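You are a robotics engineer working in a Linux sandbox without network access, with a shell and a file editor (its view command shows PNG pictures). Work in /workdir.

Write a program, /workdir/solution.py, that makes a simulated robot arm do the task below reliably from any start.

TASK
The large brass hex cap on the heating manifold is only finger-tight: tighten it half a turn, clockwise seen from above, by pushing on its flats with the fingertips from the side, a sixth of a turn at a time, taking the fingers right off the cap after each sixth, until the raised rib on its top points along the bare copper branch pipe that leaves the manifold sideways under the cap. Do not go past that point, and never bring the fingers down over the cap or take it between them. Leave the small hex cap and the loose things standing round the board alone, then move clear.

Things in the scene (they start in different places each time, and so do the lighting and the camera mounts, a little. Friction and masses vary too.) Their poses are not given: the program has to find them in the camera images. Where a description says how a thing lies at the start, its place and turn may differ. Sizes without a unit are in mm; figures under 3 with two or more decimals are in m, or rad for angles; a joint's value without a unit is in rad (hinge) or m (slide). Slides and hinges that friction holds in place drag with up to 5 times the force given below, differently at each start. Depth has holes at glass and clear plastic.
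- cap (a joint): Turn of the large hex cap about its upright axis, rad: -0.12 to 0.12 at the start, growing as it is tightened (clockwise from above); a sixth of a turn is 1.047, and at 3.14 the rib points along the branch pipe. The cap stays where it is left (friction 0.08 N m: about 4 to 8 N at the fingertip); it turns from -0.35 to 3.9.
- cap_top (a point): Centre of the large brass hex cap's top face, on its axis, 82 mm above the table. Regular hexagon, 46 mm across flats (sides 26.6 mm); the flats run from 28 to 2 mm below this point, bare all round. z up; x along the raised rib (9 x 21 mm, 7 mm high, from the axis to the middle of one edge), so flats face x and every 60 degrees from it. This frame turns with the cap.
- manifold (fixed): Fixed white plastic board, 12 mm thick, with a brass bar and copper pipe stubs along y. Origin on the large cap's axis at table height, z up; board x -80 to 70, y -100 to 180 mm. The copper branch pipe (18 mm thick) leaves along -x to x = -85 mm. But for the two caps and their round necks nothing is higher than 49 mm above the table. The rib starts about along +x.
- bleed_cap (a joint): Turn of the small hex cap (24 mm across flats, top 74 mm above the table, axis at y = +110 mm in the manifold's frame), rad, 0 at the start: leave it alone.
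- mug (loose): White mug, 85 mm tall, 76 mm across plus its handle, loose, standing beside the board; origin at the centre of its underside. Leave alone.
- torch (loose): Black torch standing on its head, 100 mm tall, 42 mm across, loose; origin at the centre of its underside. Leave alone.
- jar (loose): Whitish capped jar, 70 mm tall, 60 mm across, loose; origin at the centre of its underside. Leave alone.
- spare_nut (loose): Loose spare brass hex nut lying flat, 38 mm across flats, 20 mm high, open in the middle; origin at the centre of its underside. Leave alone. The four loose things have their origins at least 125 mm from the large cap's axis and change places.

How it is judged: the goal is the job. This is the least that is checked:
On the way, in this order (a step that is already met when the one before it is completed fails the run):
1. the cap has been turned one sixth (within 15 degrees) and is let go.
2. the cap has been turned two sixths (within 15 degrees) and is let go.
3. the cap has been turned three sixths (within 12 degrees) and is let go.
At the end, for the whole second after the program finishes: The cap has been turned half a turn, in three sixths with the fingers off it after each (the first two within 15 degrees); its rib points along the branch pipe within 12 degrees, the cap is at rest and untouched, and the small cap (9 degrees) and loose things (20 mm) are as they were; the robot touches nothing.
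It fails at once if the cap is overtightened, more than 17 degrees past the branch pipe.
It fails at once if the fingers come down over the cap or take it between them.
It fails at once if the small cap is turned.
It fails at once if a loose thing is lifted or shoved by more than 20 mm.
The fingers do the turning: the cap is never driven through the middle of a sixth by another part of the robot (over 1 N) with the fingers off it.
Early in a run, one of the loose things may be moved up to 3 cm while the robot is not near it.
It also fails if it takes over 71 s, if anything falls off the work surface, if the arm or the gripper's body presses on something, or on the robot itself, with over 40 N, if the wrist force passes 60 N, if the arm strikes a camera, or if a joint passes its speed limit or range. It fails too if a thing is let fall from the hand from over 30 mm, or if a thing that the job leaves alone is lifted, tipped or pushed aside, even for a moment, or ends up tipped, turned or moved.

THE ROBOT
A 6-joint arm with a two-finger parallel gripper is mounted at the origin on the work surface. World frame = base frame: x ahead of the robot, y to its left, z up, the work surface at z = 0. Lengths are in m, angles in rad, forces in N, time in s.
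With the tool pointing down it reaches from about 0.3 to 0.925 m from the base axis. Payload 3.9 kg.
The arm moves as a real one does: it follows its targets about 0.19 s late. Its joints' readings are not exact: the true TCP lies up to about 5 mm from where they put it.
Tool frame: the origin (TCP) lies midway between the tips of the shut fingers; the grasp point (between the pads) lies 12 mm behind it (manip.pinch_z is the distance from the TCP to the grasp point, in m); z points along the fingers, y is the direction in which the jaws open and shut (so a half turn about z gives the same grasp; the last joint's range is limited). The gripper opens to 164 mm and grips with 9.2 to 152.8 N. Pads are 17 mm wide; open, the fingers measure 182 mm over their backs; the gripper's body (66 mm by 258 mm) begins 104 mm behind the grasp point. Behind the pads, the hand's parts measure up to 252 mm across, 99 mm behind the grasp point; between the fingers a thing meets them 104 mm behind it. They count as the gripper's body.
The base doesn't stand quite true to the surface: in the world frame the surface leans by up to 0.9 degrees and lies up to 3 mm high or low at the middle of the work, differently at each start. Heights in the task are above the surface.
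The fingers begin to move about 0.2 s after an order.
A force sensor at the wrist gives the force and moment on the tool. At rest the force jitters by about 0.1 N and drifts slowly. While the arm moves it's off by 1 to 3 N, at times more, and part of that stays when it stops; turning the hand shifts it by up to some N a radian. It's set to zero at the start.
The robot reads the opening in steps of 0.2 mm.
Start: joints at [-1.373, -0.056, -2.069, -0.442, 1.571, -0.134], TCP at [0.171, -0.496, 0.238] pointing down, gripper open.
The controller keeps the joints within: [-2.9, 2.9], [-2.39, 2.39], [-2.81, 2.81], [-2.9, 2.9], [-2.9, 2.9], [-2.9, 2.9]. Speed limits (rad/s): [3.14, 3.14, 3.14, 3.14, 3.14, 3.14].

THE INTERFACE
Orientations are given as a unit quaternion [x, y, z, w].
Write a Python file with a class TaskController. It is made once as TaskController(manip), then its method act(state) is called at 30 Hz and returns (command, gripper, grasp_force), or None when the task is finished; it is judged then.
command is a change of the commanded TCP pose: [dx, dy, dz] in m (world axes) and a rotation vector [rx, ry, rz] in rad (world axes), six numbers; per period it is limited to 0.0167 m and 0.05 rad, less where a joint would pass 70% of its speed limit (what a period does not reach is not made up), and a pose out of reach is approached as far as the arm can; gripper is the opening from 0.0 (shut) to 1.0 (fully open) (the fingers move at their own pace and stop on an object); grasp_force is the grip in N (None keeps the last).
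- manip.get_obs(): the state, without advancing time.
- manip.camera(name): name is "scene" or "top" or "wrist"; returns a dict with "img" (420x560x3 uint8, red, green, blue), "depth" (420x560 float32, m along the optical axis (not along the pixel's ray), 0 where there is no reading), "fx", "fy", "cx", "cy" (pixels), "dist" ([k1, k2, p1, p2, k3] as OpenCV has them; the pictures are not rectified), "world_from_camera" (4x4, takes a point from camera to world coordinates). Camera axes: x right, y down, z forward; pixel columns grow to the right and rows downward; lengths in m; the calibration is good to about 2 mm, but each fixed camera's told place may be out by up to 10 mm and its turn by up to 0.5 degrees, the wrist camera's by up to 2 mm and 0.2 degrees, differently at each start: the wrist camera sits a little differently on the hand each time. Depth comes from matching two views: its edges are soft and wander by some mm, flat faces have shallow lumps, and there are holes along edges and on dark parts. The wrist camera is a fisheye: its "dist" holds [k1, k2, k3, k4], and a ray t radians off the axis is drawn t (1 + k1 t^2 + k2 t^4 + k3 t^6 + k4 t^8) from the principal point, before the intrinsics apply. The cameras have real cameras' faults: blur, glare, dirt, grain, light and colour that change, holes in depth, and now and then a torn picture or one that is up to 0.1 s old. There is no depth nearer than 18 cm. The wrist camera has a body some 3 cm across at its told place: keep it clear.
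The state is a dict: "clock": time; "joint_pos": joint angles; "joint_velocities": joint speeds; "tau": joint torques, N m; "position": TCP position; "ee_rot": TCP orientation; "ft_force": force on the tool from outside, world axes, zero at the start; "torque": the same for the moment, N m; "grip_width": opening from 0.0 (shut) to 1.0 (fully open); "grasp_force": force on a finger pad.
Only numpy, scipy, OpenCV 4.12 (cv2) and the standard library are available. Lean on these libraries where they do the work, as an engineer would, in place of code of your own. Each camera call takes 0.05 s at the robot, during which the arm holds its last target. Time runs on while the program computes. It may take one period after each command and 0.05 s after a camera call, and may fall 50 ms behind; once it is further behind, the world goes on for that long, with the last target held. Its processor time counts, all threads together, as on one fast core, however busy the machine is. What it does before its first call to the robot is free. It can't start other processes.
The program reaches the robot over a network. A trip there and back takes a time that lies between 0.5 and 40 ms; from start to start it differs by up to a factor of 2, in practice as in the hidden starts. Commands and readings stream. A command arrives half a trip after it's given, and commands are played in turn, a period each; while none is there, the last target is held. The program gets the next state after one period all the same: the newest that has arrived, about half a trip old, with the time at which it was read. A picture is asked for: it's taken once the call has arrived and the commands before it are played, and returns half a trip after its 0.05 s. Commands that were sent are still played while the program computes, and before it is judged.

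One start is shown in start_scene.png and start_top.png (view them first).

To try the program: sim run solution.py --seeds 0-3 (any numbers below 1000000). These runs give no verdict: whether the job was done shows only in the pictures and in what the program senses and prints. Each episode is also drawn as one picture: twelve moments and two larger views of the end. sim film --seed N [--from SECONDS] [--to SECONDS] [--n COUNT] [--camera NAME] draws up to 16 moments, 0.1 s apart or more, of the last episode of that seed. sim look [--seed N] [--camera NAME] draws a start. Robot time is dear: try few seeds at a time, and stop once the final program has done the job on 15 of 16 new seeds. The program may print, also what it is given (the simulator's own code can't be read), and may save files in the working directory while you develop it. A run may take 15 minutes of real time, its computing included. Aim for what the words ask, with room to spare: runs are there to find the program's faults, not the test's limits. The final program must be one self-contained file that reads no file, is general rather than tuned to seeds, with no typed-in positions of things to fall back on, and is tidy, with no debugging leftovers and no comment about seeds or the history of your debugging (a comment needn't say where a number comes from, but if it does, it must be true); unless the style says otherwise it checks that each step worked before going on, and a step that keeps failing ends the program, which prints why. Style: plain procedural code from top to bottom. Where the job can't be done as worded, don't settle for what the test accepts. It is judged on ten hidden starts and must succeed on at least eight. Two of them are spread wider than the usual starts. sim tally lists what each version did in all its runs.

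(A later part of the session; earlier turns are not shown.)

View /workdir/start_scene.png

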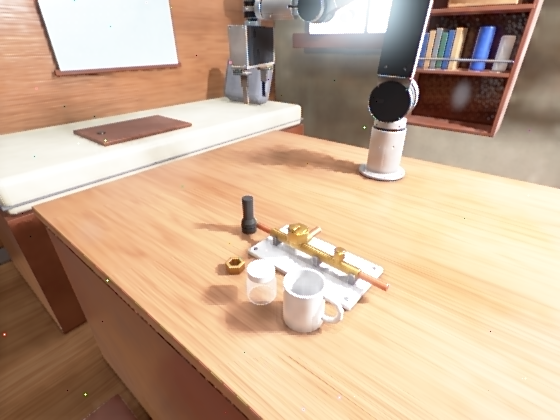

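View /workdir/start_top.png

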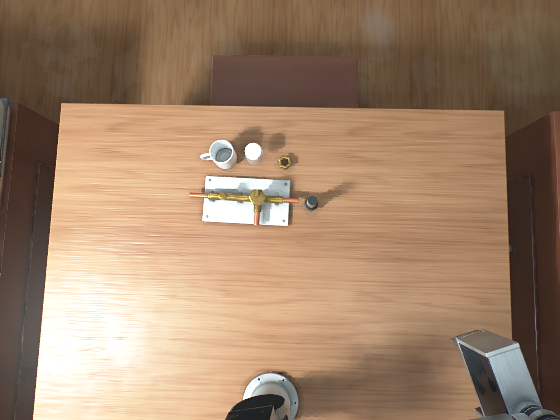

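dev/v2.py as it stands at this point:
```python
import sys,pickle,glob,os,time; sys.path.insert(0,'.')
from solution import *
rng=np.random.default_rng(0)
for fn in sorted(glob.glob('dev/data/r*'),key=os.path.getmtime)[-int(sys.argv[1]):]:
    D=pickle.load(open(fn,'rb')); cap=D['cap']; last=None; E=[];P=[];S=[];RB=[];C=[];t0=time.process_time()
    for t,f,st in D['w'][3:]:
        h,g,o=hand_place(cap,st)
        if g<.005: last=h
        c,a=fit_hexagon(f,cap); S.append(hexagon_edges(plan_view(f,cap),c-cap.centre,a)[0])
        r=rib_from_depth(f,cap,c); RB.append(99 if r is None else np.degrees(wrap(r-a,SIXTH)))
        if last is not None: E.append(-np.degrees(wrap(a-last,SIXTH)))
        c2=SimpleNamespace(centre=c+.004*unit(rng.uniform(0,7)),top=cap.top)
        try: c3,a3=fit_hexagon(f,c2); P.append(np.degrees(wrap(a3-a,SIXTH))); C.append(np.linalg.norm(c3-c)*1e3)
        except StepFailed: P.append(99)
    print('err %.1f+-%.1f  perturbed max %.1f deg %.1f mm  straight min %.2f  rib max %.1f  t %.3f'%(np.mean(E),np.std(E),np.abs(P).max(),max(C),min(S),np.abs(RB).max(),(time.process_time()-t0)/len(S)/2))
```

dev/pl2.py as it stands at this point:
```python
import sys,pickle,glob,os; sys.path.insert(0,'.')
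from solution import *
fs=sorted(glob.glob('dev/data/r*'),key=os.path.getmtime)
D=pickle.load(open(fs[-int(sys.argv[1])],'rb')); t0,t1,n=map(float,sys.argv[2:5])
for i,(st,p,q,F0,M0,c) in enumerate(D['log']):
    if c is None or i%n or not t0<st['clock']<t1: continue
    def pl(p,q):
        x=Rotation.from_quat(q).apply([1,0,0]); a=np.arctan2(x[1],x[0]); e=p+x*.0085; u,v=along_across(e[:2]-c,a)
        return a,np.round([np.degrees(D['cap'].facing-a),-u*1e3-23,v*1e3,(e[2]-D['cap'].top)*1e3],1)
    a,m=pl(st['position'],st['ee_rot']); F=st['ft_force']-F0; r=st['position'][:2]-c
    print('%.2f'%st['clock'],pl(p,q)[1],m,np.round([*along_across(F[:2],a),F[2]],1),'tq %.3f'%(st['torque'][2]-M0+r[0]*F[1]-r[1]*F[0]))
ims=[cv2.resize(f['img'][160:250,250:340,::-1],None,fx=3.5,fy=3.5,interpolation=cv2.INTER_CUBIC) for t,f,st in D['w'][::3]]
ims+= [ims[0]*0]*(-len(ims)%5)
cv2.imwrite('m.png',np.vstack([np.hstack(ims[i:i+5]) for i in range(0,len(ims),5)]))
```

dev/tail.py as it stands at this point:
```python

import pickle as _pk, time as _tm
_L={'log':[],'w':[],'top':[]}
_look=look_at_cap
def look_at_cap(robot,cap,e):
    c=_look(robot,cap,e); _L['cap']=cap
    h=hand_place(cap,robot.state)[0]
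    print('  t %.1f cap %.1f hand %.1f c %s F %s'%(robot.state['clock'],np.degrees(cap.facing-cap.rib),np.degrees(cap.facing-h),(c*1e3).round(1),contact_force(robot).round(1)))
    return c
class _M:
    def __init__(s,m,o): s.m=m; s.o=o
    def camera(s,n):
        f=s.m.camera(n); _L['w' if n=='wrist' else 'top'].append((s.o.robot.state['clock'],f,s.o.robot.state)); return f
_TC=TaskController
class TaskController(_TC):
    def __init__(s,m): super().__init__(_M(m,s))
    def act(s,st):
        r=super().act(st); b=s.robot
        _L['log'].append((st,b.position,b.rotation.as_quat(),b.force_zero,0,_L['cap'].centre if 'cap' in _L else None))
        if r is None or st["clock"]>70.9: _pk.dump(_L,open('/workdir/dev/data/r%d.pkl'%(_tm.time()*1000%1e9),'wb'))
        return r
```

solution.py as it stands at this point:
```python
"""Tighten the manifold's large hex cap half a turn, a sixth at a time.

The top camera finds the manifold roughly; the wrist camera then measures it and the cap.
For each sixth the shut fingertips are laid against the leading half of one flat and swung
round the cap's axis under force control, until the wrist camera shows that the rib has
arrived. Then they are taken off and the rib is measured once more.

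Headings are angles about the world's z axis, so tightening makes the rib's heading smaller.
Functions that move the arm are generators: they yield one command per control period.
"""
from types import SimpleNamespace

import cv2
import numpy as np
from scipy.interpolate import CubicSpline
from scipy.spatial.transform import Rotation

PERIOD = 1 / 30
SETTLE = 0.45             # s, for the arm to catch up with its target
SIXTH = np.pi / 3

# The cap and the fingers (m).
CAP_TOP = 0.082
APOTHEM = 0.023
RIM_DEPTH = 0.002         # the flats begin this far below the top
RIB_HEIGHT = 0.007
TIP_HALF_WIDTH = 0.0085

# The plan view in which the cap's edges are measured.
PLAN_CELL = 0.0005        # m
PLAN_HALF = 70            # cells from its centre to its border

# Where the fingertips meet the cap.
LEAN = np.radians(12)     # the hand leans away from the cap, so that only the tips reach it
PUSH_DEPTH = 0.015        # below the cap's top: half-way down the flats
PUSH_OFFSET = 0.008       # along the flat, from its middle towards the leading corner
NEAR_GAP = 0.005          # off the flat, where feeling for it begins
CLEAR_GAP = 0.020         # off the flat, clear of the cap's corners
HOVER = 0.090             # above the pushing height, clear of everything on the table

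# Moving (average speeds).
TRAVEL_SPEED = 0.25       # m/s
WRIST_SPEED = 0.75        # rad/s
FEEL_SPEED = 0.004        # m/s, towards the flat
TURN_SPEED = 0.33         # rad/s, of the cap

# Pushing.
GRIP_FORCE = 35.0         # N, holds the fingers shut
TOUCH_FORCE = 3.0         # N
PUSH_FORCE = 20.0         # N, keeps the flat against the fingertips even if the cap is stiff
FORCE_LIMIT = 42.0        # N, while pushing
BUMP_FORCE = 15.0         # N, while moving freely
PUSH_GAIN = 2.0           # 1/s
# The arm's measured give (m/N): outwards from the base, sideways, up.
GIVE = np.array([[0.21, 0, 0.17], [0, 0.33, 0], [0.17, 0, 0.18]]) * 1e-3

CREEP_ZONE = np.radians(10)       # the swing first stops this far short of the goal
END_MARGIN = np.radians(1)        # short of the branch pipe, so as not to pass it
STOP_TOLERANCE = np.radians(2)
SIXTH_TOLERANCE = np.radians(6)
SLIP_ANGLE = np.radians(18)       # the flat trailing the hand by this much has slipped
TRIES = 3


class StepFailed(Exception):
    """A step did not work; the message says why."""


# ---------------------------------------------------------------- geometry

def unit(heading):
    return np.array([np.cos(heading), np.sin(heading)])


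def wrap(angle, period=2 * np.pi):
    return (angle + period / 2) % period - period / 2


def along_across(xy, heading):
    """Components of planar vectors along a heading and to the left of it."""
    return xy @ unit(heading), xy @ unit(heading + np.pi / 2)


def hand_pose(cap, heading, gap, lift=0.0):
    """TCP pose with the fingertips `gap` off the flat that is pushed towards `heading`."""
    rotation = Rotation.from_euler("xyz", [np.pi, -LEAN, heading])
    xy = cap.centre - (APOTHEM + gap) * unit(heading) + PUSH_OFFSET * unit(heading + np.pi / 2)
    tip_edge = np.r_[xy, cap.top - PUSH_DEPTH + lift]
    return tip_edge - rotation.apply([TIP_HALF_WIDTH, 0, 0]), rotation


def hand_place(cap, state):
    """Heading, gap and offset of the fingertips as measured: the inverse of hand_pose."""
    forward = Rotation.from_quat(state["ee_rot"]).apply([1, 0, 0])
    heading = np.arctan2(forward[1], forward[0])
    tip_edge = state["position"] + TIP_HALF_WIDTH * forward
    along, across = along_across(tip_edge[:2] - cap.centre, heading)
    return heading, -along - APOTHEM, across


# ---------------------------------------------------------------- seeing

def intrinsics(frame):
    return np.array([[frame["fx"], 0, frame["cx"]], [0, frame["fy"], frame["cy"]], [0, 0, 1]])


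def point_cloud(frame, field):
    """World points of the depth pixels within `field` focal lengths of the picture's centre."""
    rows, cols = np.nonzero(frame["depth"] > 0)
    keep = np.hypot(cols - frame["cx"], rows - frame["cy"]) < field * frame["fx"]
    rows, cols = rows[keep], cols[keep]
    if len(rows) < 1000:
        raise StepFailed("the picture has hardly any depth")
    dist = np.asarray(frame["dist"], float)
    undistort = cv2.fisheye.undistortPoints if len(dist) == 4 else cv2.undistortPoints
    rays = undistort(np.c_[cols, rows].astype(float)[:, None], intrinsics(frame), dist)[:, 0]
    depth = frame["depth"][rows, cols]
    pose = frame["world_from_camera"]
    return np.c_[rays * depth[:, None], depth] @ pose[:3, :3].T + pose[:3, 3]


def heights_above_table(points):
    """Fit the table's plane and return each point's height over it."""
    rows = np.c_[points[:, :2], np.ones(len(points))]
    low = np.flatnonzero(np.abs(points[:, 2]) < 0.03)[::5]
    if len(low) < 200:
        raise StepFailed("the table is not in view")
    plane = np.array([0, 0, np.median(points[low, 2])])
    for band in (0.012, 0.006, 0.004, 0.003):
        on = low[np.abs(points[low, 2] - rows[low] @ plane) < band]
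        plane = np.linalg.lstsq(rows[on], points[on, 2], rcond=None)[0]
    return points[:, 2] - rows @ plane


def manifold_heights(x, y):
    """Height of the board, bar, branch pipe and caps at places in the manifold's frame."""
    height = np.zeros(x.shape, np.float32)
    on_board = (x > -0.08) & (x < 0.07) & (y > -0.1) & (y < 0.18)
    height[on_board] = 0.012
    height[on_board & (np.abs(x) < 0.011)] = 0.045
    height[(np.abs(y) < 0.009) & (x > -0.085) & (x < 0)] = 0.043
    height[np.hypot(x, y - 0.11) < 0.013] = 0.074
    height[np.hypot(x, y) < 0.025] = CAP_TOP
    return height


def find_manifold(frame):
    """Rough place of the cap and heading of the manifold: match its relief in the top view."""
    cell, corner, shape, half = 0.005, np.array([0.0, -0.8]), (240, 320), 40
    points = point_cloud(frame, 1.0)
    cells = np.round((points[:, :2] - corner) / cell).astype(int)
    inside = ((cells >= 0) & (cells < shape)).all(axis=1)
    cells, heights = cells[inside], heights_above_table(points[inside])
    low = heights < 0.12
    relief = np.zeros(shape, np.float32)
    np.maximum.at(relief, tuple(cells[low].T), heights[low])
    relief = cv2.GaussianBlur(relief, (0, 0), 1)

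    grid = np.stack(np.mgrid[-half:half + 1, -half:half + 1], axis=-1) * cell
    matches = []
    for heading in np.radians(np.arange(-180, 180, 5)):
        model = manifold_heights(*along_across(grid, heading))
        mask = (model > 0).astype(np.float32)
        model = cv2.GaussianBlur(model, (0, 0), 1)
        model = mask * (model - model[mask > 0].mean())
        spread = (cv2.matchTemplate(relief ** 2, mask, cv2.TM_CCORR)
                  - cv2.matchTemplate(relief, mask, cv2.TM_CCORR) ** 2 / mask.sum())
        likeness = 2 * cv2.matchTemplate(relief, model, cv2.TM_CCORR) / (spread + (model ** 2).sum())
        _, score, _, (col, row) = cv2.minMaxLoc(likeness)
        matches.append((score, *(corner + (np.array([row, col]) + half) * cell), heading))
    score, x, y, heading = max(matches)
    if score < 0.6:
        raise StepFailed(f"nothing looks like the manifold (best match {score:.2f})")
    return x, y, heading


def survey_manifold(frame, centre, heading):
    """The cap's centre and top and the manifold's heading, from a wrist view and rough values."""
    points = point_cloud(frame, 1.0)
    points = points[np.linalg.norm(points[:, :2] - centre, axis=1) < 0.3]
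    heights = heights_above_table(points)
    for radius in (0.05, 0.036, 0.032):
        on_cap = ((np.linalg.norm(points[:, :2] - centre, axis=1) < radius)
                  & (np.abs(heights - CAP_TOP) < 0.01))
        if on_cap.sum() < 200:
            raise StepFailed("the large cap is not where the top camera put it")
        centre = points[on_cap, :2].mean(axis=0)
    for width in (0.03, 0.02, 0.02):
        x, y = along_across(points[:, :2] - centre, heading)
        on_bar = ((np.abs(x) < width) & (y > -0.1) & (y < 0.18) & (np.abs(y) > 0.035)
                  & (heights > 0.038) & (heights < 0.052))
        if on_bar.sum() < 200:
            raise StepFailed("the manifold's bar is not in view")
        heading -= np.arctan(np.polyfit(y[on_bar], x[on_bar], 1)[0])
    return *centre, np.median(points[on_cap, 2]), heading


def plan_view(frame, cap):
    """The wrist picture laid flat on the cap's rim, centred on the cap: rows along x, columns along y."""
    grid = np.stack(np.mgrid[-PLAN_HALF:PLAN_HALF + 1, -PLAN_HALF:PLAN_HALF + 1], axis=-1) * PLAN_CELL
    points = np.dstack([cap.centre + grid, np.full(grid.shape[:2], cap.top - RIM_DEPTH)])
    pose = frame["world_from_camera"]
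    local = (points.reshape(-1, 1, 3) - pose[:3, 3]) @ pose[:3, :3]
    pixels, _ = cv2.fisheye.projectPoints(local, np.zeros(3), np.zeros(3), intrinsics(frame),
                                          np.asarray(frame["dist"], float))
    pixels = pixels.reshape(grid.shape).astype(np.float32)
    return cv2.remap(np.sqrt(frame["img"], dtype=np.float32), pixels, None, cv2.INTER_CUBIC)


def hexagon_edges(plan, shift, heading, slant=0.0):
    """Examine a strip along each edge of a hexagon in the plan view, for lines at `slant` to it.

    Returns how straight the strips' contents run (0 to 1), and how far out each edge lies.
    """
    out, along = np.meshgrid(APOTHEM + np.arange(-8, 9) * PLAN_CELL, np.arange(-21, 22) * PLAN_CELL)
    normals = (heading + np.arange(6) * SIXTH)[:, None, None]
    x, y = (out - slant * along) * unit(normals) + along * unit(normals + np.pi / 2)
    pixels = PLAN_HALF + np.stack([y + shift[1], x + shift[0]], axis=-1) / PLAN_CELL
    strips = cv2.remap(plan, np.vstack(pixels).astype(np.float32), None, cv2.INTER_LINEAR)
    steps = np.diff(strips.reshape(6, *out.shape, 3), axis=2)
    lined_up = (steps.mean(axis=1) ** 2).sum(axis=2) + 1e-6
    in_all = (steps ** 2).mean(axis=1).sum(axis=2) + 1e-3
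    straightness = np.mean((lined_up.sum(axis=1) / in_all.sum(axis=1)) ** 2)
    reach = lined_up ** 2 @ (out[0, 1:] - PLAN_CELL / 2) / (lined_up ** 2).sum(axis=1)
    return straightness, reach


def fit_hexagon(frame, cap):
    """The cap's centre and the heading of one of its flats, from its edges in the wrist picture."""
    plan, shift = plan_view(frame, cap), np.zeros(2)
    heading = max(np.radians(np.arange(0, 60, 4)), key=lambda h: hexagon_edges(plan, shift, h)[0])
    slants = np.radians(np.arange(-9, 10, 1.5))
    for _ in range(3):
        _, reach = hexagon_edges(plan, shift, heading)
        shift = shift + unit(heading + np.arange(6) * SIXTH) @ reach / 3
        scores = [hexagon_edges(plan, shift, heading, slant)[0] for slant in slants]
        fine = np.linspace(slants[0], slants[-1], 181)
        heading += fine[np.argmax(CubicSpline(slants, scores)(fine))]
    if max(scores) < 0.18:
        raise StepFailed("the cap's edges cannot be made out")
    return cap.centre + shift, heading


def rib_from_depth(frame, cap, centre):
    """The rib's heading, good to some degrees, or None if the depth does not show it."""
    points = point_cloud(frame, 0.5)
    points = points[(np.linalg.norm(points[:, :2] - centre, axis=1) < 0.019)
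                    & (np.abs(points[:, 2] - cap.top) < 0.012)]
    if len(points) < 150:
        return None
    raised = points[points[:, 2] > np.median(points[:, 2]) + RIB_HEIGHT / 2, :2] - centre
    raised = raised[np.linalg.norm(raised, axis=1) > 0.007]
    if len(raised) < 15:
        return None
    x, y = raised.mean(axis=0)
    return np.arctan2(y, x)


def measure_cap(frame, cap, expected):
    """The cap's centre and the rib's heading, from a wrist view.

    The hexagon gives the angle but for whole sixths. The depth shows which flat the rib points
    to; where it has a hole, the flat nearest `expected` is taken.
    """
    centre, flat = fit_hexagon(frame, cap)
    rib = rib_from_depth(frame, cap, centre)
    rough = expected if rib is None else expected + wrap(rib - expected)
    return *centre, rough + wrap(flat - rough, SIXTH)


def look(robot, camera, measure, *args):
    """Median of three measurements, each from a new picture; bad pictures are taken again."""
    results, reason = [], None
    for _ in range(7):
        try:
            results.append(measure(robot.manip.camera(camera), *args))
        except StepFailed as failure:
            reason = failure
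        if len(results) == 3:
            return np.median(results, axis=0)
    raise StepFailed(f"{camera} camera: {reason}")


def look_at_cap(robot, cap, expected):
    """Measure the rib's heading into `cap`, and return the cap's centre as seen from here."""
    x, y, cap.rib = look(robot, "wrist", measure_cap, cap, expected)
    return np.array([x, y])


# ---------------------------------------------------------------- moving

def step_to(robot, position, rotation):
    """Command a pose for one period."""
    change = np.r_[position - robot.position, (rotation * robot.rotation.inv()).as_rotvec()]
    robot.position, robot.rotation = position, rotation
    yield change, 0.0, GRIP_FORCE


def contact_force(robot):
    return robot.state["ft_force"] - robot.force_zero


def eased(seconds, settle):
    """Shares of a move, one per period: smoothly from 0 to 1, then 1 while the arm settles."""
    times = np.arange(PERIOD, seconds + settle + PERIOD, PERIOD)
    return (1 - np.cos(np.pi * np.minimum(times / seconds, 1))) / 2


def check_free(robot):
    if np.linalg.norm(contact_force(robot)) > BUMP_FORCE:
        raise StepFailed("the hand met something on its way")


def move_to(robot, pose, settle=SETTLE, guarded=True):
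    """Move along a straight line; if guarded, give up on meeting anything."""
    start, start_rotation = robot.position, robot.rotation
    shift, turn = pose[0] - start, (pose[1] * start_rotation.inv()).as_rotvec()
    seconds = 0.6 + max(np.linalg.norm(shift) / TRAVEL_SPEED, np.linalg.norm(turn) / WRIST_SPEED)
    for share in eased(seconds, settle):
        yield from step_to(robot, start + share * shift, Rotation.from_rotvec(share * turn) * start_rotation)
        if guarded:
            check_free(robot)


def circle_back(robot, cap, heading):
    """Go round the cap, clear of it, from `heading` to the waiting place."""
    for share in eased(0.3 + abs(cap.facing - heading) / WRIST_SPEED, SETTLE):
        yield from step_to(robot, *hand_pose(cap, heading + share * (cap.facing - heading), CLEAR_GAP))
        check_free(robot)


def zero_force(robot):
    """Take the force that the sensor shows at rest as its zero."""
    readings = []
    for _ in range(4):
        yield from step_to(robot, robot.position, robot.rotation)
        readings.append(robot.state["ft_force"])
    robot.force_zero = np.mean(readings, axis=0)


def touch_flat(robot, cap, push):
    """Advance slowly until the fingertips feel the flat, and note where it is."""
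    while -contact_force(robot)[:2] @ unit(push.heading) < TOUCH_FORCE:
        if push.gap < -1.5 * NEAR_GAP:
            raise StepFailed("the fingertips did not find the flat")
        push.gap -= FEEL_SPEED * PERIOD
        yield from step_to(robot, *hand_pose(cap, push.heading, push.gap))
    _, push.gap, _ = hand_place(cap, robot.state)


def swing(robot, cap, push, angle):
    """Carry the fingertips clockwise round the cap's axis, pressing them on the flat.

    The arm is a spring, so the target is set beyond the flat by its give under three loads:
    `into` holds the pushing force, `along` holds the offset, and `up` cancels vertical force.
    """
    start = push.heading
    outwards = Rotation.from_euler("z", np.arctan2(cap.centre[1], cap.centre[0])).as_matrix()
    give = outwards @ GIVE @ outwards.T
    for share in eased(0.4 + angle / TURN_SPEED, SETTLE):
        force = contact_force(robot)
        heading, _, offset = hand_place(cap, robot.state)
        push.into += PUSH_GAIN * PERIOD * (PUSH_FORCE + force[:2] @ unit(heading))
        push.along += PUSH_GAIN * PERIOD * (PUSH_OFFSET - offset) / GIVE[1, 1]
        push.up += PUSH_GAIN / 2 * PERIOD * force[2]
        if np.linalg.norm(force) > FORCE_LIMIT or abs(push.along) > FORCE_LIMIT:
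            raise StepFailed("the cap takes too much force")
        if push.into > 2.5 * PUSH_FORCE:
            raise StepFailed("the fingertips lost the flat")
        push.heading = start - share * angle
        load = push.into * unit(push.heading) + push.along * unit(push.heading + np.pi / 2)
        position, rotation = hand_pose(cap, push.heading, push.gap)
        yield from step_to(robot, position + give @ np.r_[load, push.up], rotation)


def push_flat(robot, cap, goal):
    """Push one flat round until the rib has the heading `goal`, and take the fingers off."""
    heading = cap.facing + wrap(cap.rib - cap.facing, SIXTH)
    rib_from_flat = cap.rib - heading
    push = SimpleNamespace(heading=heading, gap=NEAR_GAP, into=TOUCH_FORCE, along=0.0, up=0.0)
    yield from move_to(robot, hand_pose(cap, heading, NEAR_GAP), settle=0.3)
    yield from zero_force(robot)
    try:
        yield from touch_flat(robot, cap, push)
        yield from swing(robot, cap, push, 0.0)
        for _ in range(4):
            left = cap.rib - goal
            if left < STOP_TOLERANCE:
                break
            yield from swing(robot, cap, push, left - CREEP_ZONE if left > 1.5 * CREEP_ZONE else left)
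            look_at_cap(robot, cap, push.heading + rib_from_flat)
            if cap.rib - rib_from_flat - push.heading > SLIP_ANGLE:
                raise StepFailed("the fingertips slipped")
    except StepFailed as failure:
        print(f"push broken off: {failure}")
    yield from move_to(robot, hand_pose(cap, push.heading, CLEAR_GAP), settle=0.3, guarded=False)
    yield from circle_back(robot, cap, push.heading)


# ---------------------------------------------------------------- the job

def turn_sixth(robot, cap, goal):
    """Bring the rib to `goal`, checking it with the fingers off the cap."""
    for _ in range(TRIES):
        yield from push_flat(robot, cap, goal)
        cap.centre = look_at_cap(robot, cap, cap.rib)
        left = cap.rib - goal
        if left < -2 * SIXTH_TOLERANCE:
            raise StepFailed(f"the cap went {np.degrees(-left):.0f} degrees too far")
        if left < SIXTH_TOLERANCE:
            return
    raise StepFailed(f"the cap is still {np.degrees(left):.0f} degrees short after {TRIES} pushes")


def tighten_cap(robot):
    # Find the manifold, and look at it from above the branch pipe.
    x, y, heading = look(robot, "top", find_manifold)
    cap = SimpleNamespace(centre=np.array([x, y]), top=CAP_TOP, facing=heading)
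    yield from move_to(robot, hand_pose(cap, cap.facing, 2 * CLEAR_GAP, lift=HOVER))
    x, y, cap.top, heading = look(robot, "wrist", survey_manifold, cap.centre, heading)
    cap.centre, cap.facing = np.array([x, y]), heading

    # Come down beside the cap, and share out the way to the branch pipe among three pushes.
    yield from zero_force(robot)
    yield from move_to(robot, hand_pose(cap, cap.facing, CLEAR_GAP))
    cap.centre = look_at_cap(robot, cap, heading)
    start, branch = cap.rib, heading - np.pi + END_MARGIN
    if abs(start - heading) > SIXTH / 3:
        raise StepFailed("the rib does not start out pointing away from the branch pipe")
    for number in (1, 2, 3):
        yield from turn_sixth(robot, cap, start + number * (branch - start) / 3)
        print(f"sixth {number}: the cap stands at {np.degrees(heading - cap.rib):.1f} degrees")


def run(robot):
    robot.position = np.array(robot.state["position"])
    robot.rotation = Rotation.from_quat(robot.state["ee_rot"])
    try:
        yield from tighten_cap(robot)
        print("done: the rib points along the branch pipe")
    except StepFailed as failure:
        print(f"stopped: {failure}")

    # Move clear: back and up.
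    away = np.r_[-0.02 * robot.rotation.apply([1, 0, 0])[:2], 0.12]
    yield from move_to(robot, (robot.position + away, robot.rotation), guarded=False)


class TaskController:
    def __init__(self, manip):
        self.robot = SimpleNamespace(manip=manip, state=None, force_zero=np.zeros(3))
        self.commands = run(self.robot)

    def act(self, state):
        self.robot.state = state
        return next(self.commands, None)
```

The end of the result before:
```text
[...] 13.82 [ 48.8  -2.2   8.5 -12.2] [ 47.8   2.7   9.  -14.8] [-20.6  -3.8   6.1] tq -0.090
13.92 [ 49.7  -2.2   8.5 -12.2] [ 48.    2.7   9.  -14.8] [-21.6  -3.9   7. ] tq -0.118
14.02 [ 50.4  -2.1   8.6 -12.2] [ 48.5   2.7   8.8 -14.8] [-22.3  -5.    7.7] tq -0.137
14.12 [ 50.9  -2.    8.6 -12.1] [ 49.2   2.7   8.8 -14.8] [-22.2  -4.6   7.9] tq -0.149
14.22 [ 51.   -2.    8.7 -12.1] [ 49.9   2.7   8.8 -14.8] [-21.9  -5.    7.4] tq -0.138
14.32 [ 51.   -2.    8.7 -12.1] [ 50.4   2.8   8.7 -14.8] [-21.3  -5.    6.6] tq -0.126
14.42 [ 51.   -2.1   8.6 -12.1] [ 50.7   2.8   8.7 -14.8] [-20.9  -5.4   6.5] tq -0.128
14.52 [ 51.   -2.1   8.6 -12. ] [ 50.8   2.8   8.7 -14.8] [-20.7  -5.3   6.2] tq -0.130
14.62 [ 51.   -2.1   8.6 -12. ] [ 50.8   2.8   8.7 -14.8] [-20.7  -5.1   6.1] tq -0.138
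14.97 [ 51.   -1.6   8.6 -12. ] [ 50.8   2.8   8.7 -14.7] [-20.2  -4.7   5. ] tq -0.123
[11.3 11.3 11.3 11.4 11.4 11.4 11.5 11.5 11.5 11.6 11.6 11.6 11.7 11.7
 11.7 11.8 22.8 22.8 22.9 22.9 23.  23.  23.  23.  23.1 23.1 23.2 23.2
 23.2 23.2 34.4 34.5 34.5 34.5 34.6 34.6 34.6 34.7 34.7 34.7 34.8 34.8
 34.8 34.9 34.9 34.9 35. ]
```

```bash
cd /workdir; python3 - <<'E'
s=open('solution.py').read()
s=s.replace("        cap.centre = look_at_cap(robot, cap, cap.rib)\n","        look_at_cap(robot, cap, cap.rib)\n")
s=s.replace('''    yield from zero_force(robot)
    yield from move_to(robot, hand_pose(cap, cap.facing, CLEAR_GAP))
    cap.centre = look_at_cap(robot, cap, heading)
''','''    yield from find_axis(robot, cap)
''')
s=s.replace('''def turn_sixth(''','''def find_axis(robot, cap):
    """Come down beside the cap and find its axis, by looking from both ends of the swing.

    The camera's mounting error turns with the hand, so the two centres seen lie a sixth of a
    turn apart on a small circle round the true one.
    """
    swing_end = cap.facing - SIXTH
    yield from zero_force(robot)
    yield from move_to(robot, hand_pose(cap, swing_end, CLEAR_GAP))
    first = look_at_cap(robot, cap, cap.facing)
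    yield from circle_back(robot, cap, swing_end)
    second = look_at_cap(robot, cap, cap.facing)
    if np.linalg.norm(second - first) > 0.006:
        raise StepFailed("the two views of the cap do not agree")
    turn = Rotation.from_euler("z", SIXTH).as_matrix()[:2, :2]
    cap.centre = np.linalg.solve(np.eye(2) - turn, second - turn @ first)


def turn_sixth(''')
s=s.replace("# Come down beside the cap, and share out the way to the branch pipe among three pushes.\n    yield from find_axis(robot, cap)\n","yield from find_axis(robot, cap)\n\n    # Share out the way to the branch pipe among three pushes.\n")
s=s.replace("np.array([x, y]), heading\n\n    yield from find_axis","np.array([x, y]), heading\n    yield from find_axis")
s=s.replace("    for _ in range(3):\n        _, reach","    for _ in range(4):\n        _, reach")
s=s.replace("CREEP_ZONE = np.radians(10)","CREEP_ZONE = np.radians(12)")
open('solution.py','w').write(s)
E
tail -62 solution.py; sed -i 's/c+.004/c+.0055/' dev/v2.py; OMP_NUM_THREADS=1 python3 dev/v2.py 9
cat solution.py dev/tail.py > dev/logged.py; sim run dev/logged.py --seeds 109; sim run dev/logged.py --seeds 106;  python3 dev/pl2.py 1 12 18 6
```

```text
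    first = look_at_cap(robot, cap, cap.facing)
    yield from circle_back(robot, cap, swing_end)
    second = look_at_cap(robot, cap, cap.facing)
    if np.linalg.norm(second - first) > 0.006:
        raise StepFailed("the two views of the cap do not agree")
    turn = Rotation.from_euler("z", SIXTH).as_matrix()[:2, :2]
    cap.centre = np.linalg.solve(np.eye(2) - turn, second - turn @ first)


def turn_sixth(robot, cap, goal):
    """Bring the rib to `goal`, checking it with the fingers off the cap."""
    for _ in range(TRIES):
        yield from push_flat(robot, cap, goal)
        look_at_cap(robot, cap, cap.rib)
        left = cap.rib - goal
        if left < -2 * SIXTH_TOLERANCE:
            raise StepFailed(f"the cap went {np.degrees(-left):.0f} degrees too far")
        if left < SIXTH_TOLERANCE:
            return
    raise StepFailed(f"the cap is still {np.degrees(left):.0f} degrees short after {TRIES} pushes")


def tighten_cap(robot):
    # Find the manifold, and look at it from above the branch pipe.
    x, y, heading = look(robot, "top", find_manifold)
    cap = SimpleNamespace(centre=np.array([x, y]), top=CAP_TOP, facing=heading)
    yield from move_to(robot, hand_pose(cap, cap.facing, 2 * CLEAR_GAP, lift=HOVER))
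    x, y, cap.top, heading = look(robot, "wrist", survey_manifold, cap.centre, heading)
    cap.centre, cap.facing = np.array([x, y]), heading
    yield from find_axis(robot, cap)

    # Share out the way to the branch pipe among three pushes.
    start, branch = cap.rib, heading - np.pi + END_MARGIN
    if abs(start - heading) > SIXTH / 3:
        raise StepFailed("the rib does not start out pointing away from the branch pipe")
    for number in (1, 2, 3):
        yield from turn_sixth(robot, cap, start + number * (branch - start) / 3)
        print(f"sixth {number}: the cap stands at {np.degrees(heading - cap.rib):.1f} degrees")


def run(robot):
    robot.position = np.array(robot.state["position"])
    robot.rotation = Rotation.from_quat(robot.state["ee_rot"])
    try:
        yield from tighten_cap(robot)
        print("done: the rib points along the branch pipe")
    except StepFailed as failure:
        print(f"stopped: {failure}")

    # Move clear: back and up.
    away = np.r_[-0.02 * robot.rotation.apply([1, 0, 0])[:2], 0.12]
    yield from move_to(robot, (robot.position + away, robot.rotation), guarded=False)


class TaskController:
    def __init__(self, manip):
        self.robot = SimpleNamespace(manip=manip, state=None, force_zero=np.zeros(3))
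        self.commands = run(self.robot)

    def act(self, state):
        self.robot.state = state
        return next(self.commands, None)
err 0.3+-0.7  perturbed max 0.1 deg 0.0 mm  straight min 0.44  rib max 6.5  t 0.023
err -0.2+-1.3  perturbed max 0.1 deg 0.1 mm  straight min 0.33  rib max 3.4  t 0.020
err -1.1+-0.6  perturbed max 0.2 deg 0.0 mm  straight min 0.39  rib max 4.7  t 0.019
err 1.9+-0.4  perturbed max 0.1 deg 0.1 mm  straight min 0.43  rib max 6.7  t 0.019
err 7.2+-0.6  perturbed max 0.1 deg 0.0 mm  straight min 0.40  rib max 6.9  t 0.019
seed 109: ran (48.24 s, 0.42 s of it while the program computed)
  peaks (forces smoothed over 0.04 s; joint_speed as a share of its limit): {'wrist_N': 26.68, 'joint_speed': 0.37}
  printed:
      t 7.3 cap -2.1 hand 60.0 c [462.  176.4] F [-0.1  0.2  0.2]
      t 9.7 cap -2.1 hand 0.0 c [464.8 175.7] F [0.1 0.4 0.2]
      t 16.7 cap 48.9 hand 46.1 c [462.9 176.6] F [-19.3   7.2   3.2]
      t 18.3 cap 59.4 hand 55.4 c [462.  176.5] F [-17.5   9.8   2.3]
      t 21.6 cap 59.3 hand 0.0 c [465.  175.8] F [ 0.   0.2 -0.2]
    sixth 1: the cap stands at 59.3 degrees
      t 28.5 cap 110.5 hand 46.4 c [462.9 176.3] F [-19.3   7.6   3.3]
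      t 30.1 cap 119.8 hand 54.6 c [462.1 176.6] F [-17.6   9.6   2.7]
      t 33.4 cap 118.9 hand 0.0 c [465.  175.6] F [ 0.1 -0.   0. ]
    sixth 2: the cap stands at 118.9 degrees
      t 40.3 cap 171.3 hand 46.8 c [462.6 176.3] F [-19.3   7.6   3.2]
      t 41.8 cap 179.9 hand 54.5 c [461.8 176.4] F [-18.    9.4   2.6]
      t 45.1 cap 178.8 hand 0.0 c [465.  175.7] F [-0.3  0.2 -0.2]
    sixth 3: the cap stands at 178.8 degrees
    done: the rib points along the branch pipe
seed 109 drawn, picture: /workdir/pics/film_20_109.png
1 run
seed 106: ran (47.67 s, 0.37 s of it while the program computed)
  peaks (forces smoothed over 0.04 s; joint_speed as a share of its limit): {'wrist_N': 29.67, 'joint_speed': 0.38}
  printed:
      t 6.5 cap -0.7 hand 60.0 c [481.  -83.3] F [ 0.2  0.4 -0.1]
      t 8.9 cap -1.9 hand 0.0 c [481.7 -84.5] F [-0.3  0.2 -0.1]
      t 15.9 cap 48.3 hand 46.3 c [481.9 -82.9] F [-23.3   6.3   2.9]
      t 17.5 cap 59.2 hand 56.3 c [480.9 -83.8] F [-21.9  10.2   3. ]
      t 20.8 cap 59.2 hand 0.0 c [481.6 -84.5] F [-0.1  0.2 -0.1]
    sixth 1: the cap stands at 59.2 degrees
      t 27.7 cap 108.4 hand 46.6 c [481.9 -83. ] F [-22.5   7.1   3.4]
      t 29.3 cap 119.4 hand 56.8 c [480.8 -83.8] F [-21.   11.2   3.1]
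      t 32.7 cap 118.9 hand 0.0 c [481.5 -84.7] F [0.4 0.1 0.1]
    sixth 2: the cap stands at 118.9 degrees
      t 39.6 cap 169.7 hand 46.9 c [481.5 -82.8] F [-22.8   6.8   3.1]
      t 41.2 cap 179.5 hand 56.2 c [480.6 -83.8] F [-21.6  10.6   3. ]
      t 44.5 cap 178.4 hand 0.0 c [481.8 -84.5] F [ 0.4 -0.2 -0.3]
    sixth 3: the cap stands at 178.4 degrees
    done: the rib points along the branch pipe
seed 106 drawn, picture: /workdir/pics/film_21_106.png
1 run
12.13 [ -1.9  -3.1   8.7 -12. ] [ -1.9   0.4   7.7 -14.6] [-13.2  -0.8   1.2] tq 0.051
12.33 [ -1.9  -3.5   8.8 -11.6] [ -1.8   0.4   7.7 -14.6] [-15.4  -1.5  -0.3] tq 0.045
12.53 [ -1.7  -3.8   9.  -11.4] [ -1.8   0.3   7.7 -14.6] [-16.8  -1.9  -1.4] tq 0.033
12.73 [ -0.4  -4.    9.1 -11.3] [ -1.6   0.3   7.6 -14.6] [-17.7  -2.6  -1.8] tq 0.002
12.93 [  1.9  -4.1   9.3 -11.2] [ -0.5   0.5   7.2 -14.5] [-16.3  -5.3  -6.3] tq -0.047
13.13 [  5.1  -4.    9.7 -11.2] [  1.5   0.6   6.5 -14.5] [-20.4  -7.7  -4.7] tq -0.022
13.33 [  9.   -3.7  10.  -11.4] [  4.5   0.5   6.7 -14.5] [-23.2  -7.3  -2.6] tq -0.037
13.53 [ 13.6  -3.5  10.3 -11.5] [  8.3   0.5   6.8 -14.5] [-18.2  -9.4  -2.2] tq -0.125
13.73 [ 18.6  -3.4  10.5 -11.4] [ 12.7   0.5   7.  -14.5] [-19.6  -9.8  -1.6] tq -0.160
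13.93 [ 23.7  -3.4  10.5 -11.3] [ 17.5   0.4   7.2 -14.4] [-19.2  -9.4  -2.5] tq -0.229
14.13 [ 28.7  -3.4  10.5 -11.3] [ 22.6   0.3   7.4 -14.5] [-22.5 -10.5   5.2] tq -0.236
14.33 [ 33.5  -3.3  10.6 -11.2] [ 27.6   0.2   7.7 -14.5] [-24.2 -10.7   8.3] tq -0.297
14.53 [ 37.8  -3.2  10.7 -11.1] [ 32.4   0.2   7.9 -14.5] [-23.8 -11.9   7. ] tq -0.309
14.73 [ 41.3  -3.1  10.8 -11. ] [ 36.7   0.2   8.  -14.5] [-22.3 -12.8   7.2] tq -0.337
14.93 [ 44.   -3.2  10.9 -10.9] [ 40.4   0.2   8.1 -14.4] [-22.  -12.8   6.6] tq -0.376
15.13 [ 45.7  -3.3  11.  -10.7] [ 43.3   0.2   8.2 -14.4] [-20.9 -13.1   5.1] tq -0.381
15.33 [ 46.4  -3.4  11.  -10.6] [ 45.2   0.2   8.3 -14.4] [-20.2 -12.9   4.4] tq -0.406
15.53 [ 46.4  -3.5  11.  -10.5] [ 46.1   0.2   8.3 -14.3] [-20.2 -13.3   3.5] tq -0.386
15.73 [ 46.4  -3.6  11.  -10.5] [ 46.3   0.2   8.3 -14.3] [-20.2 -13.4   3.2] tq -0.384
16.18 [ 46.7  -3.7  10.9 -10.4] [ 46.3   0.2   8.3 -14.3] [-20.  -13.2   2.3] tq -0.377
16.38 [ 48.8  -3.7  10.9 -10.4] [ 46.6   0.2   8.2 -14.3] [-20.6 -13.5   2.9] tq -0.374
16.57 [ 52.   -3.8  10.9 -10.4] [ 48.3   0.2   8.2 -14.3] [-21.5 -13.    4. ] tq -0.395
16.77 [ 55.   -3.7  11.  -10.4] [ 51.2   0.1   8.3 -14.3] [-21.4 -13.7   4. ] tq -0.387
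16.98 [ 56.5  -3.8  11.  -10.3] [ 54.2   0.1   8.4 -14.3] [-20.2 -13.5   4. ] tq -0.409
17.18 [ 56.5  -3.9  10.9 -10.3] [ 55.9   0.1   8.5 -14.2] [-20.2 -12.7   3.3] tq -0.438
17.38 [ 56.5  -4.   10.9 -10.2] [ 56.3   0.1   8.4 -14.2] [-20.2 -13.3   3.1] tq -0.405
17.82 [ 56.5  -2.8  10.7 -10.5] [ 56.4   0.1   8.4 -14.2] [-19.9 -13.    2.6] tq -0.408
```

```bash
cd /workdir; sim run solution.py --seeds 200-207 | grep -v printed
```

```text
seed 200: ran (48.56 s, 0.44 s of it while the program computed)
  peaks (forces smoothed over 0.04 s; joint_speed as a share of its limit): {'wrist_N': 27.42, 'joint_speed': 0.37}
    sixth 1: the cap stands at 65.1 degrees
    sixth 2: the cap stands at 122.2 degrees
    sixth 3: the cap stands at 178.9 degrees
    done: the rib points along the branch pipe
seed 201: ran (49.48 s, 0.42 s of it while the program computed)
  peaks (forces smoothed over 0.04 s; joint_speed as a share of its limit): {'wrist_N': 23.19, 'joint_speed': 0.35}
    sixth 1: the cap stands at 56.4 degrees
    sixth 2: the cap stands at 117.4 degrees
    sixth 3: the cap stands at 178.3 degrees
    done: the rib points along the branch pipe
seed 202: stopped at 11.24 s: the force at the wrist passed 60 N (11.24 s, 0.43 s of it while the program computed)
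  peaks (forces smoothed over 0.04 s; joint_speed as a share of its limit): {'wrist_N': 61.42, 'joint_speed': 0.39}
    push broken off: the cap takes too much force
seed 203: ran (49.06 s, 0.44 s of it while the program computed)
  peaks (forces smoothed over 0.04 s; joint_speed as a share of its limit): {'wrist_N': 30.09, 'joint_speed': 0.36}
    sixth 1: the cap stands at 60.5 degrees
    sixth 2: the cap stands at 119.5 degrees
    sixth 3: the cap stands at 179.2 degrees
    done: the rib points along the branch pipe
seed 204: ran (48.62 s, 0.42 s of it while the program computed)
  peaks (forces smoothed over 0.04 s; joint_speed as a share of its limit): {'wrist_N': 26.18, 'joint_speed': 0.34}
    sixth 1: the cap stands at 63.2 degrees
    sixth 2: the cap stands at 120.8 degrees
    sixth 3: the cap stands at 179.2 degrees
    done: the rib points along the branch pipe
seed 205: ran (48.64 s, 0.37 s of it while the program computed)
  peaks (forces smoothed over 0.04 s; joint_speed as a share of its limit): {'wrist_N': 23.49, 'joint_speed': 0.36}
    sixth 1: the cap stands at 58.6 degrees
    sixth 2: the cap stands at 118.3 degrees
    sixth 3: the cap stands at 177.5 degrees
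    done: the rib points along the branch pipe
seed 206: ran (50.04 s, 0.42 s of it while the program computed)
  peaks (forces smoothed over 0.04 s; joint_speed as a share of its limit): {'wrist_N': 27.09, 'joint_speed': 0.34}
    sixth 1: the cap stands at 56.8 degrees
    sixth 2: the cap stands at 118.1 degrees
    sixth 3: the cap stands at 178.1 degrees
    done: the rib points along the branch pipe
seed 207: ran (25.64 s, 0.4 s of it while the program computed)
  peaks (forces smoothed over 0.04 s; joint_speed as a share of its limit): {'wrist_N': 50.53, 'joint_speed': 0.38}
    push broken off: the cap takes too much force
    push broken off: the cap takes too much force
    push broken off: the cap takes too much force
    stopped: the cap is still 44 degrees short after 3 pushes
seed 200 drawn, picture: /workdir/pics/film_29_200.png
seed 201 drawn, picture: /workdir/pics/film_29_201.png
seed 202 drawn, picture: /workdir/pics/film_29_202.png
seed 203 drawn, picture: /workdir/pics/film_29_203.png
seed 204 drawn, picture: /workdir/pics/film_29_204.png
seed 205 drawn, picture: /workdir/pics/film_29_205.png
seed 206 drawn, picture: /workdir/pics/film_29_206.png
seed 207 drawn, picture: /workdir/pics/film_29_207.png
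8 run
```

```bash
cd /workdir; sed -i 's/if r is None or st\["clock"\]>70.9: _pk/if r is None or st["clock"]>70.9 or (np.linalg.norm(st["ft_force"])>50 and "d" not in _L and not _L.update(d=1)): _pk/' dev/tail.py; cat solution.py dev/tail.py > dev/logged.py; sim run dev/logged.py --seeds 202;  python3 dev/pl2.py 1 9.3 13 2; sim run dev/logged.py --seeds 207;  python3 dev/pl2.py 1 9.5 14 2
```

```text
seed 202: stopped at 11.24 s: the force at the wrist passed 60 N (11.24 s, 0.43 s of it while the program computed)
  peaks (forces smoothed over 0.04 s; joint_speed as a share of its limit): {'wrist_N': 61.42, 'joint_speed': 0.39}
  printed:
      t 6.8 cap -0.1 hand 60.0 c [472.5  -4.5] F [0.2 0.2 0. ]
      t 9.2 cap 0.7 hand 0.0 c [472.1  -6.2] F [0.2 0.3 0.1]
    push broken off: the cap takes too much force
seed 202 drawn, picture: /workdir/pics/film_30_202.png
1 run
9.51 [  0.   22.6   7.7 -15. ] [  0.   19.3   7.  -13.6] [ 0.3  0.3 -0.1] tq -0.010
9.57 [  0.1  21.3   7.7 -15. ] [  0.   19.3   7.  -13.6] [ 0.2  0.3 -0.1] tq -0.011
9.64 [  0.1  19.4   7.7 -15. ] [  0.   19.2   6.9 -13.6] [ 0.   0.3 -0.3] tq -0.010
9.71 [  0.2  16.9   7.7 -15. ] [ -0.   18.8   6.7 -13.5] [-0.2  0.3 -0.2] tq -0.010
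9.78 [  0.4  14.1   7.8 -15. ] [  0.1  17.8   6.6 -13.2] [ 0.1  0.3 -0. ] tq -0.017
9.84 [  0.5  11.4   7.8 -15. ] [  0.1  16.2   6.7 -13.1] [0.  0.3 0.2] tq -0.017
9.91 [  0.6   8.9   7.9 -15. ] [  0.2  14.2   6.7 -13.1] [-0.7  0.   0.2] tq 0.004
9.97 [  0.7   6.8   7.9 -15. ] [  0.3  11.9   6.8 -13.2] [-0.5  0.1  0.3] tq 0.001
10.04 [  0.7   5.5   8.  -15. ] [  0.4   9.4   6.9 -13.3] [-0.2  0.1  0.1] tq -0.006
10.11 [  0.7   5.    8.  -15. ] [  0.5   7.    7.  -13.4] [-0.   0.   0.3] tq -0.008
10.18 [  0.7   5.    8.  -15. ] [  0.6   4.9   7.1 -13.4] [0.3 0.4 0.1] tq -0.023
10.24 [  0.7   5.    8.  -15. ] [  0.6   3.3   7.2 -13.5] [ 0.2 -0.5  0.1] tq 0.009
10.31 [  0.7   5.    8.  -15. ] [  0.7   2.3   7.3 -13.5] [ 0.1 -0.2 -0.4] tq 0.001
10.38 [  0.7   5.    8.  -15. ] [  0.7   1.8   7.3 -13.5] [ 0.1  0.2 -0. ] tq -0.010
10.44 [  0.7   5.    8.  -15. ] [  0.7   1.5   7.4 -13.6] [ 0.1  0.  -0. ] tq -0.011
10.51 [  0.7   5.    8.  -15. ] [  0.7   1.4   7.4 -13.6] [-0.2  0.  -0. ] tq -0.003
10.57 [  0.7   5.    8.  -15. ] [  0.7   1.3   7.3 -13.6] [-0.2 -0.1  0.1] tq -0.001
10.64 [  0.7   4.7   8.  -15. ] [  0.7   1.3   7.3 -13.6] [-0.   0.   0.1] tq -0.002
10.71 [  0.7   4.5   8.  -15. ] [  0.7   1.3   7.3 -13.6] [-0.1  0.   0.1] tq -0.009
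10.78 [  0.7   4.2   8.  -15. ] [  0.7   1.2   7.3 -13.6] [ 0. -0.  0.] tq -0.006
10.84 [  0.7   3.9   8.  -15. ] [  0.7   1.1   7.3 -13.6] [-0.3  0.2 -0. ] tq -0.004
10.91 [  0.7   3.7   8.  -15. ] [  0.7   0.9   7.3 -13.6] [-1.6  0.2  0.9] tq 0.022
10.97 [  0.7  -0.1   8.1 -14.3] [  0.7   0.8   7.3 -13.7] [-3.8  0.7  2.7] tq 0.039
11.04 [  0.7  -0.5   8.3 -13.9] [  0.7   0.7   7.3 -13.8] [-6.7  1.2  5.5] tq 0.067
11.11 [  0.7  -0.8   8.3 -13.7] [  0.7   0.5   7.3 -13.9] [-17.3   3.   15.1] tq 0.189
11.18 [  0.7  -0.7   8.4 -13.6] [  0.7   0.1   7.2 -14.1] [-38.7   7.1  37.9] tq 0.446
seed 207: ran (25.6 s, 0.42 s of it while the program computed)
  peaks (forces smoothed over 0.04 s; joint_speed as a share of its limit): {'wrist_N': 49.83, 'joint_speed': 0.38}
  printed:
      t 7.1 cap 4.0 hand 60.0 c [436.3  74.8] F [-0.1 -0.2  0.2]
      t 9.5 cap 3.4 hand 0.0 c [437.2  76.1] F [-0.1  0.1  0.1]
    push broken off: the cap takes too much force
      t 13.5 cap 7.9 hand 0.0 c [437.1  76.1] F [-0.1  0.1 -0.2]
    push broken off: the cap takes too much force
      t 17.8 cap 12.6 hand 0.0 c [437.1  76. ] F [ 0.2  0.2 -0.4]
    push broken off: the cap takes too much force
      t 22.4 cap 17.0 hand 0.1 c [437.3  75.8] F [-0.1  0.3  0.2]
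    stopped: the cap is still 45 degrees short after 3 pushes
seed 207 drawn, picture: /workdir/pics/film_31_207.png
1 run
9.83 [  0.1  19.5   9.  -15. ] [  0.   13.9  13.  -11.3] [0.1 0.1 0.2] tq -0.012
9.90 [  0.3  18.5   8.9 -15. ] [  0.   13.9  13.  -11.3] [0.1 0.1 0. ] tq -0.009
9.97 [  0.7  16.9   8.7 -15. ] [  0.   13.9  13.  -11.3] [0.1 0.2 0.1] tq -0.013
10.03 [  1.1  14.9   8.5 -15. ] [  0.   13.9  12.9 -11.3] [0.2 0.2 0.2] tq -0.006
10.10 [  1.7  12.7   8.3 -15. ] [  0.2  14.2  12.5 -11.8] [0.2 0.2 0.6] tq -0.011
10.17 [  2.2  10.4   8.2 -15. ] [  0.5  15.   11.6 -12.8] [-0.5  0.1 -0. ] tq 0.002
10.23 [  2.7   8.3   8.1 -15. ] [  0.8  15.8  10.1 -14.2] [-0.4  0.2  0. ] tq -0.003
10.30 [  3.1   6.6   8.  -15. ] [  1.3  16.3   8.6 -15.8] [-2.1 -0.7 -1. ] tq 0.035
10.37 [  3.3   5.5   8.  -15. ] [  1.7  13.8   8.6 -15.6] [-0.5  0.3 -0.5] tq -0.020
10.43 [  3.4   5.    8.  -15. ] [  2.2  10.4   9.2 -14.8] [0.2 0.3 0.6] tq -0.009
10.50 [  3.4   5.    8.  -15. ] [  2.6   7.4   9.7 -14.2] [ 0.9 -0.8  0.1] tq 0.027
10.57 [  3.4   5.    8.  -15. ] [  3.    5.2  10.1 -13.7] [ 0.  -0.6  0.4] tq 0.028
10.63 [  3.4   5.    8.  -15. ] [  3.2   3.7  10.4 -13.4] [-0.1 -0.9  0.3] tq 0.044
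10.70 [  3.4   5.    8.  -15. ] [  3.3   2.8  10.6 -13.1] [-0.2 -0.8 -0.2] tq 0.029
10.77 [  3.4   5.    8.  -15. ] [  3.4   2.3  10.8 -13. ] [-0.2 -0.3 -0.2] tq 0.018
10.83 [  3.4   5.    8.  -15. ] [  3.4   2.   10.9 -12.9] [-0.1 -0.1  0. ] tq 0.007
10.90 [  3.4   5.    8.  -15. ] [  3.4   1.8  10.9 -12.8] [ 0.  -0.2 -0.1] tq 0.004
10.97 [  3.4   4.7   8.  -15. ] [  3.4   1.7  11.  -12.7] [ 0.2 -0.1  0.1] tq -0.001
11.03 [  3.4   4.5   8.  -15. ] [  3.4   1.6  11.  -12.7] [0.  0.1 0.1] tq -0.010
11.10 [  3.4   4.2   8.  -15. ] [  3.4   1.5  11.1 -12.6] [-0.   0.1  0. ] tq -0.004
11.17 [  3.4   3.9   8.  -15. ] [  3.4   1.3  11.1 -12.6] [0.1 0.  0.2] tq -0.000
11.23 [  3.4   3.7   8.  -15. ] [  3.5   1.   11.1 -12.6] [ 0.  -0.2  0.3] tq 0.003
11.30 [  3.4   3.4   8.  -15. ] [  3.5   0.8  11.1 -12.6] [-0.1  0.   0.1] tq 0.000
11.37 [  3.4   3.1   8.  -15. ] [  3.5   0.5  11.  -12.6] [-0.6  0.1  0.4] tq 0.009
11.43 [  3.4  -0.6   7.6 -14.4] [  3.5   0.4  11.  -12.7] [-3.   0.7  1.7] tq 0.023
11.50 [  3.4  -1.2   7.1 -14.2] [  3.4   0.3  11.1 -12.7] [-5.4  0.   3.8] tq 0.022
11.57 [  3.4  -1.7   6.8 -14.1] [  3.4  -0.   11.1 -12.8] [-14.   -1.6  10. ] tq 0.011
11.63 [  3.4  -1.8   6.5 -14. ] [  3.4  -0.4  11.4 -13.1] [-28.9  -2.7  26.5] tq 0.050
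11.70 [  3.4  -1.3   6.6 -14. ] [  3.4  -0.7  12.1 -13.1] [-34.9  -0.5  30.9] tq 0.190
11.77 [  3.4   0.2   6.7 -14.1] [  3.3  -1.   12.6 -13.1] [-37.8   1.1  32.3] tq 0.274
11.83 [  3.4   2.5   6.8 -14.2] [  3.3  -1.   12.8 -13.1] [-38.3   1.6  32.4] tq 0.311
11.90 [  3.4   5.4   7.  -14.3] [  3.3  -1.   12.8 -13.1] [-37.3   1.8  28.5] tq 0.313
11.97 [  3.4   8.6   7.2 -14.5] [  3.3  -0.8  12.7 -13. ] [-27.3   3.1  20.9] tq 0.261
12.03 [  3.4  11.9   7.5 -14.6] [  3.3  -0.3  12.5 -12.7] [-10.1   6.8   5.2] tq 0.268
12.10 [  3.4  14.9   7.7 -14.8] [  3.4   0.3  11.1 -12.4] [-0.1  0.6  0.2] tq 0.003
12.17 [  3.4  17.4   7.8 -14.9] [  3.4   2.1  10.1 -12.2] [ 0.7 -0.4  0.3] tq -0.004
12.23 [  3.4  19.1   7.9 -15. ] [  3.5   5.1  10.2 -12.3] [0.6 0.2 1. ] tq -0.014
12.30 [  3.4  20.    8.  -15. ] [  3.5   8.3  10.4 -12.4] [0.1 0.1 0.5] tq -0.004
12.37 [  3.4  20.    8.  -15. ] [  3.5  11.   10.6 -12.5] [-0.1  0.3  0.1] tq -0.011
12.43 [  3.4  20.    8.  -15. ] [  3.5  13.2  10.8 -12.6] [-0.3  0.3 -0.3] tq -0.007
12.50 [  3.4  20.    8.  -15. ] [  3.4  14.7  10.9 -12.6] [-0.6  0.3  0.1] tq -0.004
12.57 [  3.4  20.    8.  -15. ] [  3.4  15.5  11.  -12.6] [-0.5  0.2 -0. ] tq -0.005
12.63 [  3.4  20.    8.  -15. ] [  3.4  15.9  11.1 -12.6] [-0.1  0.  -0.1] tq -0.003
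12.70 [  3.2  20.    8.  -15. ] [  3.4  16.1  11.1 -12.6] [0.1 0.  0.2] tq -0.005
12.77 [  2.5  20.    8.  -15. ] [  3.4  16.2  11.1 -12.6] [ 0.  -0.1  0.1] tq 0.001
12.83 [  1.6  20.    8.  -15. ] [  3.4  16.3  11.1 -12.5] [-0.1 -0.2 -0.1] tq 0.005
12.90 [  0.7  20.    8.  -15. ] [  3.2  16.3  11.2 -12.3] [-0.7  0.5 -0.3] tq -0.009
12.97 [  0.1  20.    8.  -15. ] [  2.7  16.2  11.3 -12. ] [-0.4  0.3 -0.3] tq -0.012
13.03 [  0.  20.   8. -15.] [  2.   16.2  11.4 -12. ] [ 0.1 -0.1  0.2] tq 0.008
13.10 [  0.  20.   8. -15.] [  1.3  16.   11.4 -12.1] [-1.1 -0.1 -4.3] tq -0.001
13.17 [  0.  20.   8. -15.] [  0.7  15.   11.8 -11.5] [-0.  -0.  -0.4] tq 0.003
13.23 [  0.  20.   8. -15.] [  0.4  14.3  12.  -11.3] [ 0.2  0.1 -0.1] tq -0.009
13.30 [  0.  20.   8. -15.] [  0.2  14.   12.1 -11.1] [-0.1  0.1  0. ] tq -0.001
13.37 [  0.  20.   8. -15.] [  0.1  13.9  12.2 -11.1] [-0.1  0.  -0.1] tq -0.003
13.43 [  0.  20.   8. -15.] [  0.1  13.8  12.2 -11.1] [-0.1 -0.  -0.1] tq 0.002
13.50 [  0.   19.9   8.  -15. ] [  0.   13.7  12.2 -11.1] [-0.1  0.1 -0.2] tq -0.004
13.84 [  0.3  19.4   7.9 -15. ] [  0.   13.7  12.2 -11.1] [-0.1  0.  -0.2] tq -0.001
13.91 [  0.9  18.4   7.8 -15. ] [  0.   13.7  12.2 -11.1] [-0.1  0.1 -0.1] tq 0.004
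13.97 [  1.6  16.9   7.7 -15. ] [  0.   13.7  12.2 -11.1] [-0.1  0.1 -0.1] tq 0.005
```

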